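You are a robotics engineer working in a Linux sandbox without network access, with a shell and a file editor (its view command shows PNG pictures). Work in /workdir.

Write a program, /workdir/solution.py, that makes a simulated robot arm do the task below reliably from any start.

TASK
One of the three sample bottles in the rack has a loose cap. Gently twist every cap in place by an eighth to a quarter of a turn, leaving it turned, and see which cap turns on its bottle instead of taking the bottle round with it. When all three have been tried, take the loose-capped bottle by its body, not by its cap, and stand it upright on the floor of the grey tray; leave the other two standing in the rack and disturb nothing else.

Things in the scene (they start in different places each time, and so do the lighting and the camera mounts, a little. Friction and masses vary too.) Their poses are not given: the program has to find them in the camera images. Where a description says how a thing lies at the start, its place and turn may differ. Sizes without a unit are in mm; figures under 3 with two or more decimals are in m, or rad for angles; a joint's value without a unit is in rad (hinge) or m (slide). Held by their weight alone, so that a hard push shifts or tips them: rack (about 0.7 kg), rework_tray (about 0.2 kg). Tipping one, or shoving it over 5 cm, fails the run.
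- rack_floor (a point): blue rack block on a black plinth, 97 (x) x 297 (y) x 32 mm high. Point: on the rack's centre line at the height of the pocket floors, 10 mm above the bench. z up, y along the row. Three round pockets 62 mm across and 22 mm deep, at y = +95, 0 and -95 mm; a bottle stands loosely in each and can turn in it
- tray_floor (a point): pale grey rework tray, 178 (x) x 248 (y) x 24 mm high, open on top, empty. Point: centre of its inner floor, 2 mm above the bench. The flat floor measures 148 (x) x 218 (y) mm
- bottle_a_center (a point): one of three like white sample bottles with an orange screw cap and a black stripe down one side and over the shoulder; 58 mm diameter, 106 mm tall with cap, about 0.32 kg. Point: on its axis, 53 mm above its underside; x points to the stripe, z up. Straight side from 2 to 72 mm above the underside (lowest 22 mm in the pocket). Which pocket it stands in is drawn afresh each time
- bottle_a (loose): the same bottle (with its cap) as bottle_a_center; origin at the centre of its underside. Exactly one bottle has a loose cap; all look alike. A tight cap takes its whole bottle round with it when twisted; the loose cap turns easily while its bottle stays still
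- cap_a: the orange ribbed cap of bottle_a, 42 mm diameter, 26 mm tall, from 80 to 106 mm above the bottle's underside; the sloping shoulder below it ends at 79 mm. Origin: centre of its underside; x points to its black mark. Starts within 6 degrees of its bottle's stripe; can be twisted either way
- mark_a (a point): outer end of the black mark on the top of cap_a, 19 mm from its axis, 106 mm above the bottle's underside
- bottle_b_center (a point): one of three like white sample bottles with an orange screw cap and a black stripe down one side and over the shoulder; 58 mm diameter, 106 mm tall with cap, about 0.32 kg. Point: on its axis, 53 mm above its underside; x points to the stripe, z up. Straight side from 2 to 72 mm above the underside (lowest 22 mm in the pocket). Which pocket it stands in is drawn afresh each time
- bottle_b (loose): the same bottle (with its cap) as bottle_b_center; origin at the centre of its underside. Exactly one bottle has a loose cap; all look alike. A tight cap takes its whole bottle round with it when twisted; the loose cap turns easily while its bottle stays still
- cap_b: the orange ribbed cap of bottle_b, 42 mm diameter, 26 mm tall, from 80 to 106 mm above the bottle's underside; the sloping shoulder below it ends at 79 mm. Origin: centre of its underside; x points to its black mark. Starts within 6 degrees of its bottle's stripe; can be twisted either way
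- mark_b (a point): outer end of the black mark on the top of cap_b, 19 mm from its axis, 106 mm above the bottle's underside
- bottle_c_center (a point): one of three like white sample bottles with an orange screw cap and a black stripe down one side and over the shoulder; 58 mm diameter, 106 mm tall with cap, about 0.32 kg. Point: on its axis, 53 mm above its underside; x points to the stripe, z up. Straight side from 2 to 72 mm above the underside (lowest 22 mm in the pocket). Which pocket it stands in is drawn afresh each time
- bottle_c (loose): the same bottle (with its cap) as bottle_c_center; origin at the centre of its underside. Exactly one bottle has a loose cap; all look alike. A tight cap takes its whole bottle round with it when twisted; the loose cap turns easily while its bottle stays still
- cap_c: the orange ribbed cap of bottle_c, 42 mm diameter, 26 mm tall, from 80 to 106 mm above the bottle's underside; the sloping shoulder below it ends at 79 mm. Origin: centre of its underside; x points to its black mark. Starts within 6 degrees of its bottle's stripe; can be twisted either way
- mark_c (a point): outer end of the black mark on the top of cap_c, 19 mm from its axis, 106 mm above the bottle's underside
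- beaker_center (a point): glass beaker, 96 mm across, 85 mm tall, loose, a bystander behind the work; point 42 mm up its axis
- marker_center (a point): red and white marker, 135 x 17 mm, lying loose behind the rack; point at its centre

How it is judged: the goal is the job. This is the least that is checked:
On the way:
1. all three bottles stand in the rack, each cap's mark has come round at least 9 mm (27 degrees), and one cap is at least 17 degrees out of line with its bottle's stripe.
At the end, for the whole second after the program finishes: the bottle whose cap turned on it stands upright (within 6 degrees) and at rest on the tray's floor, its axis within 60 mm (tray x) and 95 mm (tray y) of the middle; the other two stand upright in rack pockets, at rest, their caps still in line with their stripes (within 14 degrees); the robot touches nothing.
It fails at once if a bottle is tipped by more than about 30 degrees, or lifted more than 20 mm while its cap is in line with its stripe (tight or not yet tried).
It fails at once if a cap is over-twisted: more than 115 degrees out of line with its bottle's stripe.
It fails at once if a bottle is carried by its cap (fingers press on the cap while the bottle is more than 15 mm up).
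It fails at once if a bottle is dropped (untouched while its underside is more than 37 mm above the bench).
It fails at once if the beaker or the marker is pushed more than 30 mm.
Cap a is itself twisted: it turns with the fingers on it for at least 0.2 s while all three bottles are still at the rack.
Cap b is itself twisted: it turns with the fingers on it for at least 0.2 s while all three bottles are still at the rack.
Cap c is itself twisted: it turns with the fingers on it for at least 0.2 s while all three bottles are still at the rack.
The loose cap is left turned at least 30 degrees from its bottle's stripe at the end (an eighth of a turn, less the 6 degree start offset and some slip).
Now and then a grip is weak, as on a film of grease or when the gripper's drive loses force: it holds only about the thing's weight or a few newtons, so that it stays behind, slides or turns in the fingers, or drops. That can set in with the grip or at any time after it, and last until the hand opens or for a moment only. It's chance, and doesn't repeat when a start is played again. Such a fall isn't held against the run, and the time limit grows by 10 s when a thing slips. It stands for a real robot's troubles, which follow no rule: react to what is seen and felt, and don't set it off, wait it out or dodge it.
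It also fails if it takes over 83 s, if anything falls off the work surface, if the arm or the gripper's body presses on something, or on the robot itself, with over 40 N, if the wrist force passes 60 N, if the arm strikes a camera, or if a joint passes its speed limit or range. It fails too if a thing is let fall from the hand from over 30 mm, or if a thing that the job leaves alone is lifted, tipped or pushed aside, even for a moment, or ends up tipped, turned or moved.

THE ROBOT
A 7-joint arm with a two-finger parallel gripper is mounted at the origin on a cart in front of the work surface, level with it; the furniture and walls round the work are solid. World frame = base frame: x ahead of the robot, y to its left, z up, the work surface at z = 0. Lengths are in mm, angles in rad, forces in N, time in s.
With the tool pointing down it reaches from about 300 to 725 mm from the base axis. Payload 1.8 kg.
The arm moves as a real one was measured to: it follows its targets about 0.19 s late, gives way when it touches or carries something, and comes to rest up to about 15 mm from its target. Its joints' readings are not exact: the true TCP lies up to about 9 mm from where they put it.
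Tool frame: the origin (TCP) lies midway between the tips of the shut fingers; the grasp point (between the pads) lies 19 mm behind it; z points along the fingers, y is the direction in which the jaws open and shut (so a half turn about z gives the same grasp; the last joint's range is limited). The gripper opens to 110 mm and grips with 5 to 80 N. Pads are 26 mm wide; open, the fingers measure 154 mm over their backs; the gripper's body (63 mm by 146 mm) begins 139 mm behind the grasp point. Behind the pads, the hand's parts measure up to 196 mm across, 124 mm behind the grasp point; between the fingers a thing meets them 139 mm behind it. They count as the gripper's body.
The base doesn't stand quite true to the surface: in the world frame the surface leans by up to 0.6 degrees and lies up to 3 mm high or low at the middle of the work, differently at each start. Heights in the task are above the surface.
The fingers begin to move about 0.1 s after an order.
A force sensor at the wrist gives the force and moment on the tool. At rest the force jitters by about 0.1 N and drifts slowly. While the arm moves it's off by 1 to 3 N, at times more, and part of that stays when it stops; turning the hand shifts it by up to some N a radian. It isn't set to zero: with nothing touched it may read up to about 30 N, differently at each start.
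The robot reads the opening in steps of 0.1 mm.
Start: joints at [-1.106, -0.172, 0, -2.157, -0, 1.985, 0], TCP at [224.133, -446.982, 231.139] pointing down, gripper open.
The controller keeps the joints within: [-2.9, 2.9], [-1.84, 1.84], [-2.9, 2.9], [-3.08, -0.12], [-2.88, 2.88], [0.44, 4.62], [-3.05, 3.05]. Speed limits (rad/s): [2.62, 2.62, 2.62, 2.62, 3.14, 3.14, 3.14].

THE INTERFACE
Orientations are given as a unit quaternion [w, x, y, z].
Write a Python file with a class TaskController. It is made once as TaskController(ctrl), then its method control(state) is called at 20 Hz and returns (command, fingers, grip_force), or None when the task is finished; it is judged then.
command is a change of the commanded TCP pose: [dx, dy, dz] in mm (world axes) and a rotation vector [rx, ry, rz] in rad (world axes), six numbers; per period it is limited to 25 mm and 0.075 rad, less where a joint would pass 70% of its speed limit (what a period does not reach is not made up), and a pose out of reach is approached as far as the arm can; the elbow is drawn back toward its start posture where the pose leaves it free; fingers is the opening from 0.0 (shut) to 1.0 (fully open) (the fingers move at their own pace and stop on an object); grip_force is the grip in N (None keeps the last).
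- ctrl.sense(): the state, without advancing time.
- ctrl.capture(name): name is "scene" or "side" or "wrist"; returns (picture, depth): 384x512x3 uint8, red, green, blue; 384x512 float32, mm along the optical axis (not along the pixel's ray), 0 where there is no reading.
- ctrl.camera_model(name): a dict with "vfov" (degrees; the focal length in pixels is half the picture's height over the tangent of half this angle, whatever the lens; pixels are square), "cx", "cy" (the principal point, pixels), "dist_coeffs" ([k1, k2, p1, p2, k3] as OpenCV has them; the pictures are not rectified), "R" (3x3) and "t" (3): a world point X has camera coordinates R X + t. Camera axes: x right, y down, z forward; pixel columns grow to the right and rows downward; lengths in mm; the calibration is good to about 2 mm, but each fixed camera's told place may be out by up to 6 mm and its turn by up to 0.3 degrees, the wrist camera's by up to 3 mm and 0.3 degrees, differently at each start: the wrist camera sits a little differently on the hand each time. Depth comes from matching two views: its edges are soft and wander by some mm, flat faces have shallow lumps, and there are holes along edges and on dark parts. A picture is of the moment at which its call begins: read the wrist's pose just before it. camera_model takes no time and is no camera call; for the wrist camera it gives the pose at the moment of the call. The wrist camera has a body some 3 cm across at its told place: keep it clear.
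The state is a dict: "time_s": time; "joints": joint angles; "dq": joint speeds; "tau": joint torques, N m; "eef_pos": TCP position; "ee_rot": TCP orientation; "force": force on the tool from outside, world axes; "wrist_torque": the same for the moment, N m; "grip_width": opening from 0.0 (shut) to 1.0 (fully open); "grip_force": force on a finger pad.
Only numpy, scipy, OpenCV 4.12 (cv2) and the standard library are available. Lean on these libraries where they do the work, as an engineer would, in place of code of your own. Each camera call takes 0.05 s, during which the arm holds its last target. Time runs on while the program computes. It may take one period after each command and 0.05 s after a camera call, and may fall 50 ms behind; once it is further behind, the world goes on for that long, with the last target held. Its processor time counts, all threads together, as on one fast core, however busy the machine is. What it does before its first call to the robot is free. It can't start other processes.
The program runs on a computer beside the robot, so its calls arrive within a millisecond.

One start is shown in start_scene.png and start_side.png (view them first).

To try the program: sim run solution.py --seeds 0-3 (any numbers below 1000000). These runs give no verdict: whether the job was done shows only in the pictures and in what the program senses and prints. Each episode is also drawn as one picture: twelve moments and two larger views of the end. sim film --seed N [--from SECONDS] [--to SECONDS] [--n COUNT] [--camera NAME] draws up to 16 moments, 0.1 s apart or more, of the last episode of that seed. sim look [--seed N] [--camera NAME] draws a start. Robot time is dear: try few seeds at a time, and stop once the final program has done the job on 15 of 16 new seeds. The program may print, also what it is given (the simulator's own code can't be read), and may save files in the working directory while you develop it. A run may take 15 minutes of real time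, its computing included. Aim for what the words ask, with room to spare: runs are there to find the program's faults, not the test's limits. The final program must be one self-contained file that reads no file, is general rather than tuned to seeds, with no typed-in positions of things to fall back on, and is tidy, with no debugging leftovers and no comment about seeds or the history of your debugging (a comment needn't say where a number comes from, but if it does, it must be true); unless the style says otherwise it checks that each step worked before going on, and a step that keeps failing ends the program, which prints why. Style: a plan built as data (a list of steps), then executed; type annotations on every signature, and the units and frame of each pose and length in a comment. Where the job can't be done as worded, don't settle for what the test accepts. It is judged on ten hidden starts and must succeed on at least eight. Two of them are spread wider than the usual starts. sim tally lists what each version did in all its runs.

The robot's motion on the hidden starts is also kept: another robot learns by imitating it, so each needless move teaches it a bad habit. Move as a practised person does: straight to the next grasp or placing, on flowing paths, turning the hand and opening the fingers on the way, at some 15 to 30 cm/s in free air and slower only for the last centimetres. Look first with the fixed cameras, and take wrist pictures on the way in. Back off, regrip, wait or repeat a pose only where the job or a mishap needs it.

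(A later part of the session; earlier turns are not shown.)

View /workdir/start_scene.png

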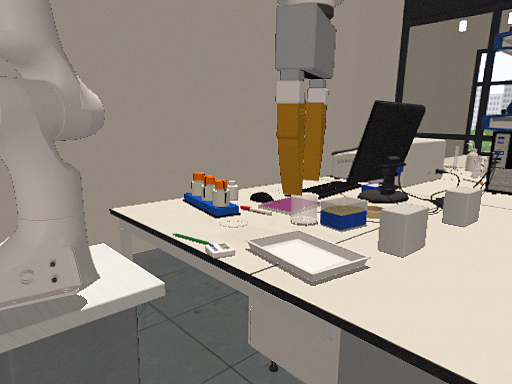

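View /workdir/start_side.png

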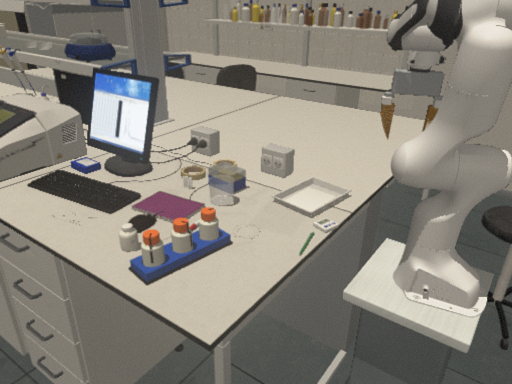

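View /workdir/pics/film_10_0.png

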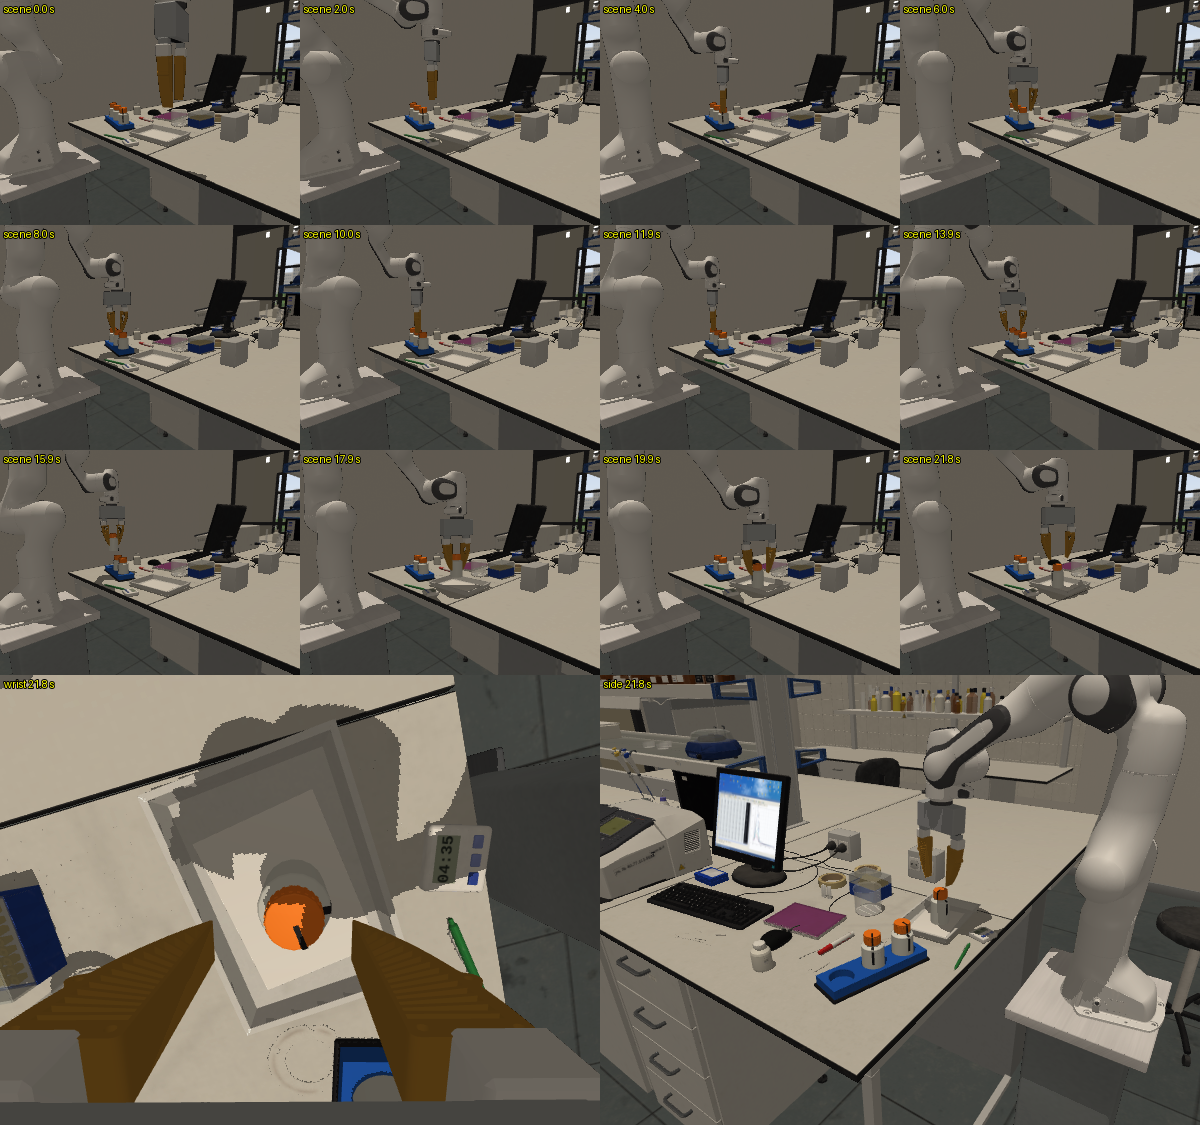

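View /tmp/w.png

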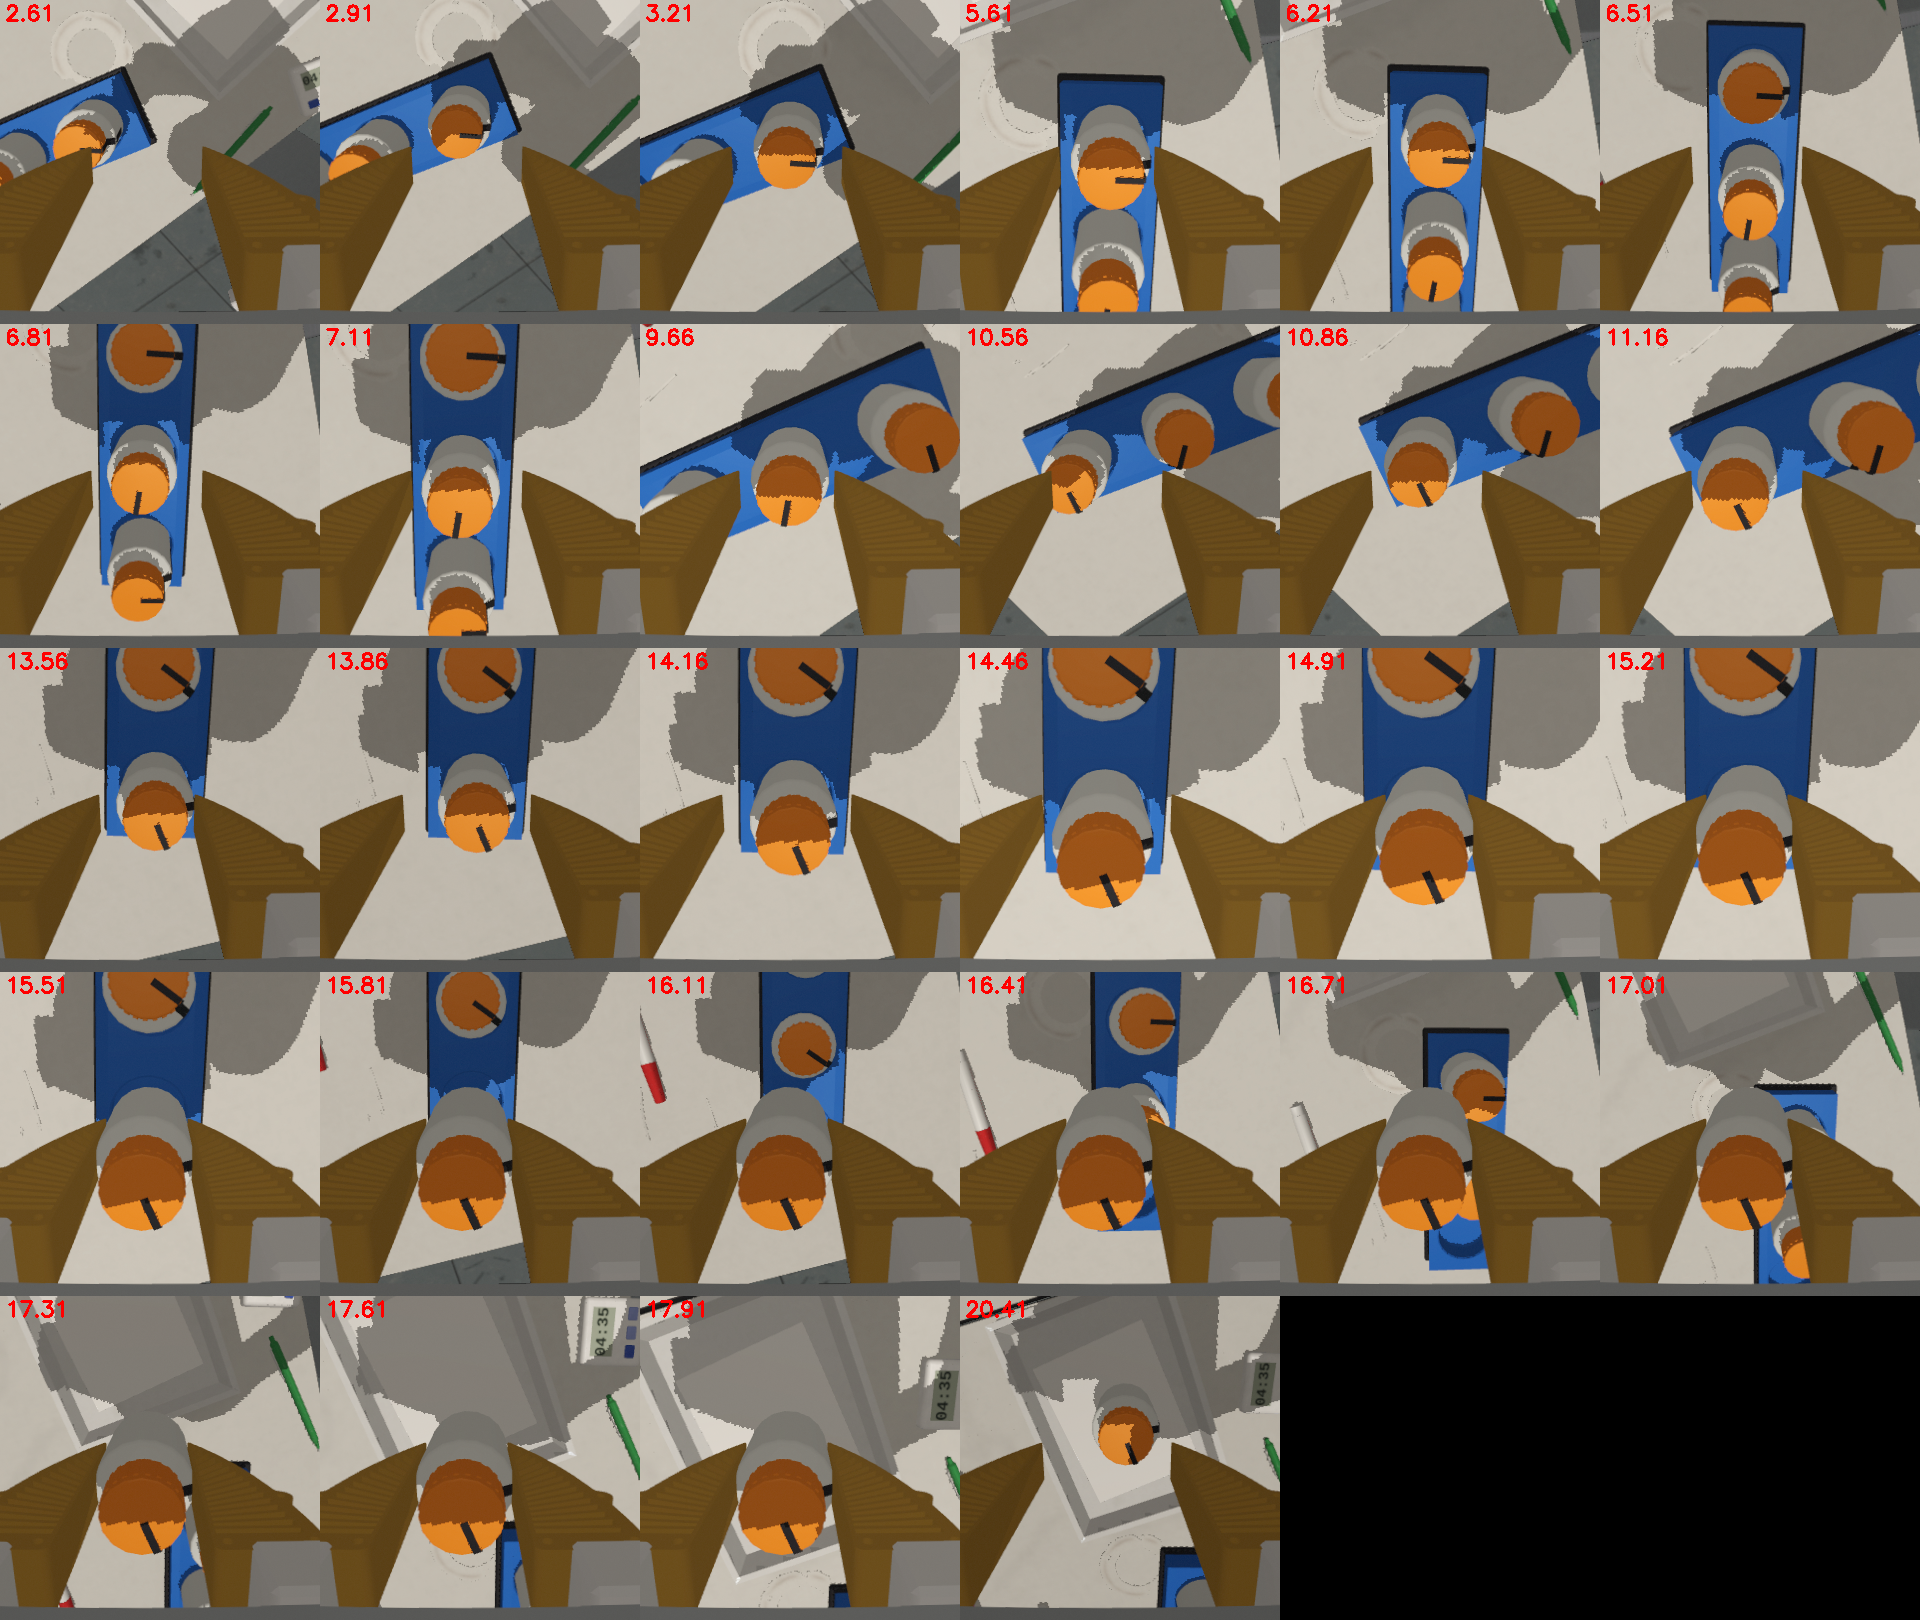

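```bash
cd /workdir; cat > fit.py <<'E'
import pickle,numpy as np
from scipy.optimize import least_squares
from scipy.signal import lsim
from scipy.spatial.transform import Rotation as Ro
np.set_printoptions(suppress=True,linewidth=220,precision=2,sign=' ')
L,V,E=pickle.load(open('logs/5767.pkl','rb'))
t=np.array([l[0]['time_s'] for l in L]);P=np.array([l[0]['eef_pos'] for l in L]);ts=np.r_[t[1:]-.05,t[-1]]
U=np.array([l[1][:3]+l[2] for l in L]);Q=np.array([l[0]['joints'] for l in L]);dQ=np.array([l[0]['dq'] for l in L])
g=np.arange(0,t[-1],.01)
def sim(d,w,z):
    u=np.c_[[np.interp(g-d,ts,a) for a in U.T]].T-P[0]
    y=np.c_[[lsim(([w*w],[1,2*z*w,w*w]),a,g)[1] for a in u.T]].T+P[0]
    return np.c_[[np.interp(t,g,a) for a in y.T]].T
r=least_squares(lambda x:(sim(*x)-P).ravel(),[.05,10,.8]);print(r.x,np.sqrt((r.fun.reshape(-1,3)**2).mean(0)))
for d in (.2,.225,.25,.275,.3):print(d,np.sqrt(((np.c_[[np.interp(t-d,ts,a) for a in U.T]].T-P)**2).mean(0)))
Y=sim(*r.x);D=P-Y
a=[0,0,0,82.5,-82.5,0,88];d=[333,0,316,0,384,0,0];al=np.array([0,-1,1,1,-1,1,1])*np.pi/2
def jac(q,p):
    T=np.eye(4);J=[]
    for i in range(7):
        A=np.eye(4);A[:3,:3]=Ro.from_euler('XZ',[al[i],q[i]]).as_matrix();A[:3,3]=[a[i],-np.sin(al[i])*d[i],np.cos(al[i])*d[i]];T=T@A
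        J.append(np.r_[np.cross(T[:3,2],p-T[:3,3]),T[:3,2]])
    return np.array(J).T
for i in range(0,len(t),2):
    if 5.5<t[i]<7.8 or 13.5<t[i]: print(f'{t[i]:.2f}',D[i].round(1),dQ[i])
E
python3 fit.py
```

```text
[ 0.12  9.17  0.6 ] [ 4.57  2.77  4.04]
0.2 [ 4.7   6.27  6.77]
0.225 [ 4.51  3.99  5.52]
0.25 [ 4.51  2.78  4.52]
0.275 [ 4.66  3.84  3.91]
0.3 [ 4.99  6.07  3.92]
5.56 [-2.1  3.3  2.5] [ 0.09  0.   -0.1   0.   -0.03 -0.01  0.03]
5.71 [-1.7  2.2  2.6] [ 0.08 -0.   -0.09  0.   -0.01 -0.    0.01]
5.81 [-1.6  1.8  2.6] [ 0.07  0.   -0.07  0.   -0.01  0.    0.  ]
5.91 [-1.5  1.9  1.5] [ 0.08 -0.   -0.08  0.    0.   -0.    0.  ]
6.01 [-0.1  2.4 -1.7] [ 0.09 -0.05 -0.08  0.04  0.   -0.    0.  ]
6.11 [ 2.6  3.  -4.8] [ 0.1  -0.12 -0.07  0.15  0.   -0.22  0.03]
6.21 [ 4.6  3.7 -6.2] [ 0.12 -0.13 -0.02  0.17  0.   -0.23  0.11]
6.36 [ 5.9  4.7 -5.1] [ 0.21  0.01  0.01  0.15  0.   -0.08  0.24]
6.46 [ 4.1  4.1 -2.6] [ 0.26  0.14  0.11  0.27 -0.05 -0.07  0.41]
6.61 [-0.1  5.1  1.8] [ 0.26  0.26  0.1   0.33 -0.07 -0.05  0.37]
6.71 [-2.3  4.1  2.5] [ 0.18  0.26  0.02  0.22 -0.08  0.    0.25]
6.81 [-5.3  1.   1.2] [ 0.07  0.26  0.    0.08 -0.08  0.    0.13]
6.96 [-8.3 -2.3 -0.3] [ 0.02  0.25 -0.05 -0.   -0.05  0.14  0.01]
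7.06 [-7.5 -2.6 -0.1] [ 0.04  0.18 -0.08  0.   -0.04  0.12  0.  ]
7.21 [-7.5 -2.5 -0.4] [ 0.07  0.07 -0.08  0.06 -0.01 -0.    0.  ]
7.31 [-7.3 -1.9 -0.1] [ 0.07  0.03 -0.06  0.06 -0.01 -0.    0.01]
7.41 [-6.4 -1.   0.5] [ 0.09  0.01 -0.06  0.06  0.   -0.    0.02]
7.51 [-5.7 -0.1  0.9] [ 0.09  0.01 -0.06  0.05  0.   -0.    0.02]
7.61 [-5.2  0.2  0.8] [ 0.08  0.   -0.06  0.02  0.   -0.    0.01]
7.71 [-5.   0.1  0.4] [ 0.08  0.01 -0.07  0.01 -0.   -0.03  0.01]
13.51 [-2.2 -1.9 -1.1] [ 0.   -0.   -0.01 -0.    0.   -0.02  0.02]
13.66 [-1.3 -3.4 -1.1] [-0.    0.   -0.02 -0.    0.    0.    0.  ]
13.76 [-0.9 -3.9 -0.9] [-0.   -0.   -0.    0.   -0.   -0.    0.01]
13.86 [-0.4 -4.1 -0. ] [ 0.    0.02  0.    0.    0.    0.    0.01]
14.01 [ 0.4 -5.3  2.6] [ 0.01  0.1  -0.   -0.09  0.    0.19  0.01]
14.11 [ 2.1 -5.2  3.7] [ 0.02  0.19  0.   -0.18 -0.    0.38  0.02]
14.26 [ 1.  -6.1  1.1] [ 0.01  0.2   0.01 -0.1   0.    0.24  0.03]
14.36 [-0.  -6.6 -0.3] [ 0.01  0.11  0.01 -0.02 -0.    0.09  0.02]
14.46 [ 0.  -6.5 -0.4] [ 0.    0.01  0.01  0.   -0.    0.02  0.02]
14.61 [ 0.4 -6.3 -0.7] [ 0.   -0.    0.   -0.    0.    0.01  0.01]
14.71 [ 0.1 -6.6 -2.1] [ 0.  0.  0. -0.  0. -0.  0.]
14.81 [-0.3 -6.8 -3.3] [ 0.    0.   -0.    0.   -0.05  0.05  0.01]
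14.91 [-0.4 -6.7 -4.1] [ 0.  0.  0.  0. -0.  0.  0.]
15.06 [-0.8 -6.6 -4.9] [ 0.    0.    0.    0.01 -0.   -0.    0.  ]
15.16 [-0.5 -6.2 -6.2] [ 0.   -0.01  0.    0.01  0.   -0.   -0.  ]
15.31 [  1.4  -4.8 -11.4] [ 0.   -0.1  -0.    0.07 -0.   -0.15  0.  ]
15.41 [  1.8  -3.8 -15.9] [ 0.   -0.2   0.    0.15  0.   -0.39  0.  ]
15.51 [  2.4  -1.7 -16.2] [-0.01 -0.33 -0.    0.19 -0.   -0.49 -0.  ]
15.66 [  4.4   2.  -11.9] [-0.04 -0.37 -0.    0.12 -0.   -0.42  0.  ]
15.76 [ 4.4  2.8 -9.9] [-0.05 -0.34 -0.02  0.08 -0.   -0.39 -0.  ]
15.91 [ 5.4  2.7 -7.6] [-0.08 -0.21 -0.05 -0.04 -0.   -0.14 -0.09]
16.01 [ 8.1  4.3 -7.3] [-0.13 -0.18 -0.11 -0.2   0.   -0.01 -0.23]
16.11 [ 9.2  2.4 -8.9] [-0.2  -0.2  -0.16 -0.31  0.   -0.   -0.34]
16.26 [  9.1  -1.8 -11.1] [-0.21 -0.21 -0.15 -0.3  -0.   -0.   -0.34]
16.36 [  8.3  -2.3 -11.3] [-0.22 -0.26 -0.17 -0.31  0.    0.   -0.38]
16.51 [  7.1  -3.3 -10.2] [-0.22 -0.27 -0.16 -0.26 -0.    0.   -0.36]
16.61 [ 6.5 -1.2 -9.4] [-0.2  -0.25 -0.16 -0.24 -0.02 -0.   -0.36]
16.71 [ 5.7 -1.1 -8.9] [-0.23 -0.23 -0.17 -0.23 -0.04 -0.   -0.38]
16.86 [ 4.3 -1.9 -8.5] [-0.22 -0.16 -0.15 -0.17 -0.04 -0.   -0.35]
16.96 [ 2.8 -1.5 -8.5] [-0.24 -0.13 -0.18 -0.18 -0.04  0.04 -0.4 ]
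17.11 [ 2.1 -2.8 -9. ] [-0.25 -0.01 -0.15 -0.24 -0.02  0.24 -0.37]
17.21 [ 1.1 -1.5 -8.3] [-0.22  0.   -0.15 -0.28 -0.01  0.32 -0.38]
17.31 [-0.6 -1.  -7.5] [-0.25  0.03 -0.15 -0.27 -0.    0.32 -0.4 ]
17.46 [-3.8 -0.8 -5.9] [-0.22  0.09 -0.12 -0.16 -0.    0.24 -0.36]
17.56 [-4.3 -0.1 -4.6] [-0.25  0.15 -0.14 -0.13 -0.    0.31 -0.42]
17.71 [-5.  -2.5 -4.5] [-0.27  0.21 -0.12 -0.06  0.    0.25 -0.39]
17.81 [-5.9 -2.7 -3.9] [-0.23  0.22 -0.08 -0.03  0.    0.26 -0.34]
17.91 [-5.9 -3.  -3.8] [-0.2   0.24  0.   -0.06  0.05  0.31 -0.24]
18.06 [-6.6 -2.6 -4.2] [-0.04  0.22  0.02 -0.04  0.06  0.2  -0.07]
18.16 [-7.2 -1.9 -4.4] [-0.05  0.16  0.1  -0.01  0.05  0.13 -0.01]
18.26 [-7.  -1.1 -4.7] [-0.06  0.09  0.11 -0.    0.03  0.08 -0.  ]
18.36 [-6.4 -0.6 -4.8] [-0.08  0.05  0.1   0.    0.02  0.05 -0.  ]
18.46 [-5.8 -0.7 -4.6] [-0.1   0.03  0.1  -0.    0.01  0.04 -0.  ]
18.56 [-5.4 -1.1 -4. ] [-0.1   0.03  0.09 -0.01  0.01  0.05 -0.01]
18.66 [-5.2 -1.5 -3.6] [-0.1   0.04  0.09 -0.01  0.01  0.06 -0.01]
18.76 [-5.2 -1.6 -3.5] [-0.09  0.05  0.09 -0.02  0.01  0.06 -0.01]
18.86 [-5.4 -1.6 -3.5] [-0.09  0.05  0.09 -0.01  0.01  0.07 -0.  ]
18.96 [-5.3 -1.5 -3.5] [-0.08  0.03  0.08  0.    0.01  0.05 -0.  ]
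19.06 [-4.8 -1.7 -1.1] [-0.08 -0.    0.08 -0.    0.    0.01 -0.01]
19.16 [-4.4 -1.8  1.3] [-0.08  0.    0.08 -0.    0.    0.02 -0.01]
19.26 [-3.9 -1.9  3.6] [-0.08  0.    0.07  0.    0.    0.01 -0.  ]
19.36 [-3.4 -1.9  4.5] [-0.07  0.    0.07  0.   -0.    0.02 -0.  ]
19.46 [-2.8 -1.5  3.8] [-0.06  0.    0.07 -0.   -0.    0.01  0.  ]
19.56 [-2.9 -1.   2.7] [-0.06  0.    0.06  0.    0.   -0.    0.  ]
19.66 [-3.1 -0.6  0.6] [-0.05  0.    0.06  0.04 -0.    0.    0.  ]
19.76 [-0.2 -1.1 -2.3] [-0.05 -0.06  0.05  0.11 -0.   -0.07  0.  ]
19.86 [ 2.6 -0.9 -5.1] [-0.05 -0.2   0.05  0.22  0.   -0.43 -0.  ]
19.96 [ 4.5  0.1 -6.1] [-0.05 -0.34  0.05  0.26  0.   -0.59 -0.  ]
20.06 [ 7.   1.3 -5.2] [-0.06 -0.4   0.05  0.19  0.   -0.53 -0.  ]
20.16 [ 8.7  2.  -3.6] [-0.07 -0.36  0.05  0.09 -0.02 -0.37 -0.  ]
20.26 [ 9.2  2.2 -2.7] [-0.07 -0.24  0.04  0.   -0.02 -0.19  0.  ]
20.36 [ 9.8  1.9 -2.1] [-0.06 -0.08  0.04 -0.   -0.02 -0.07 -0.  ]
```

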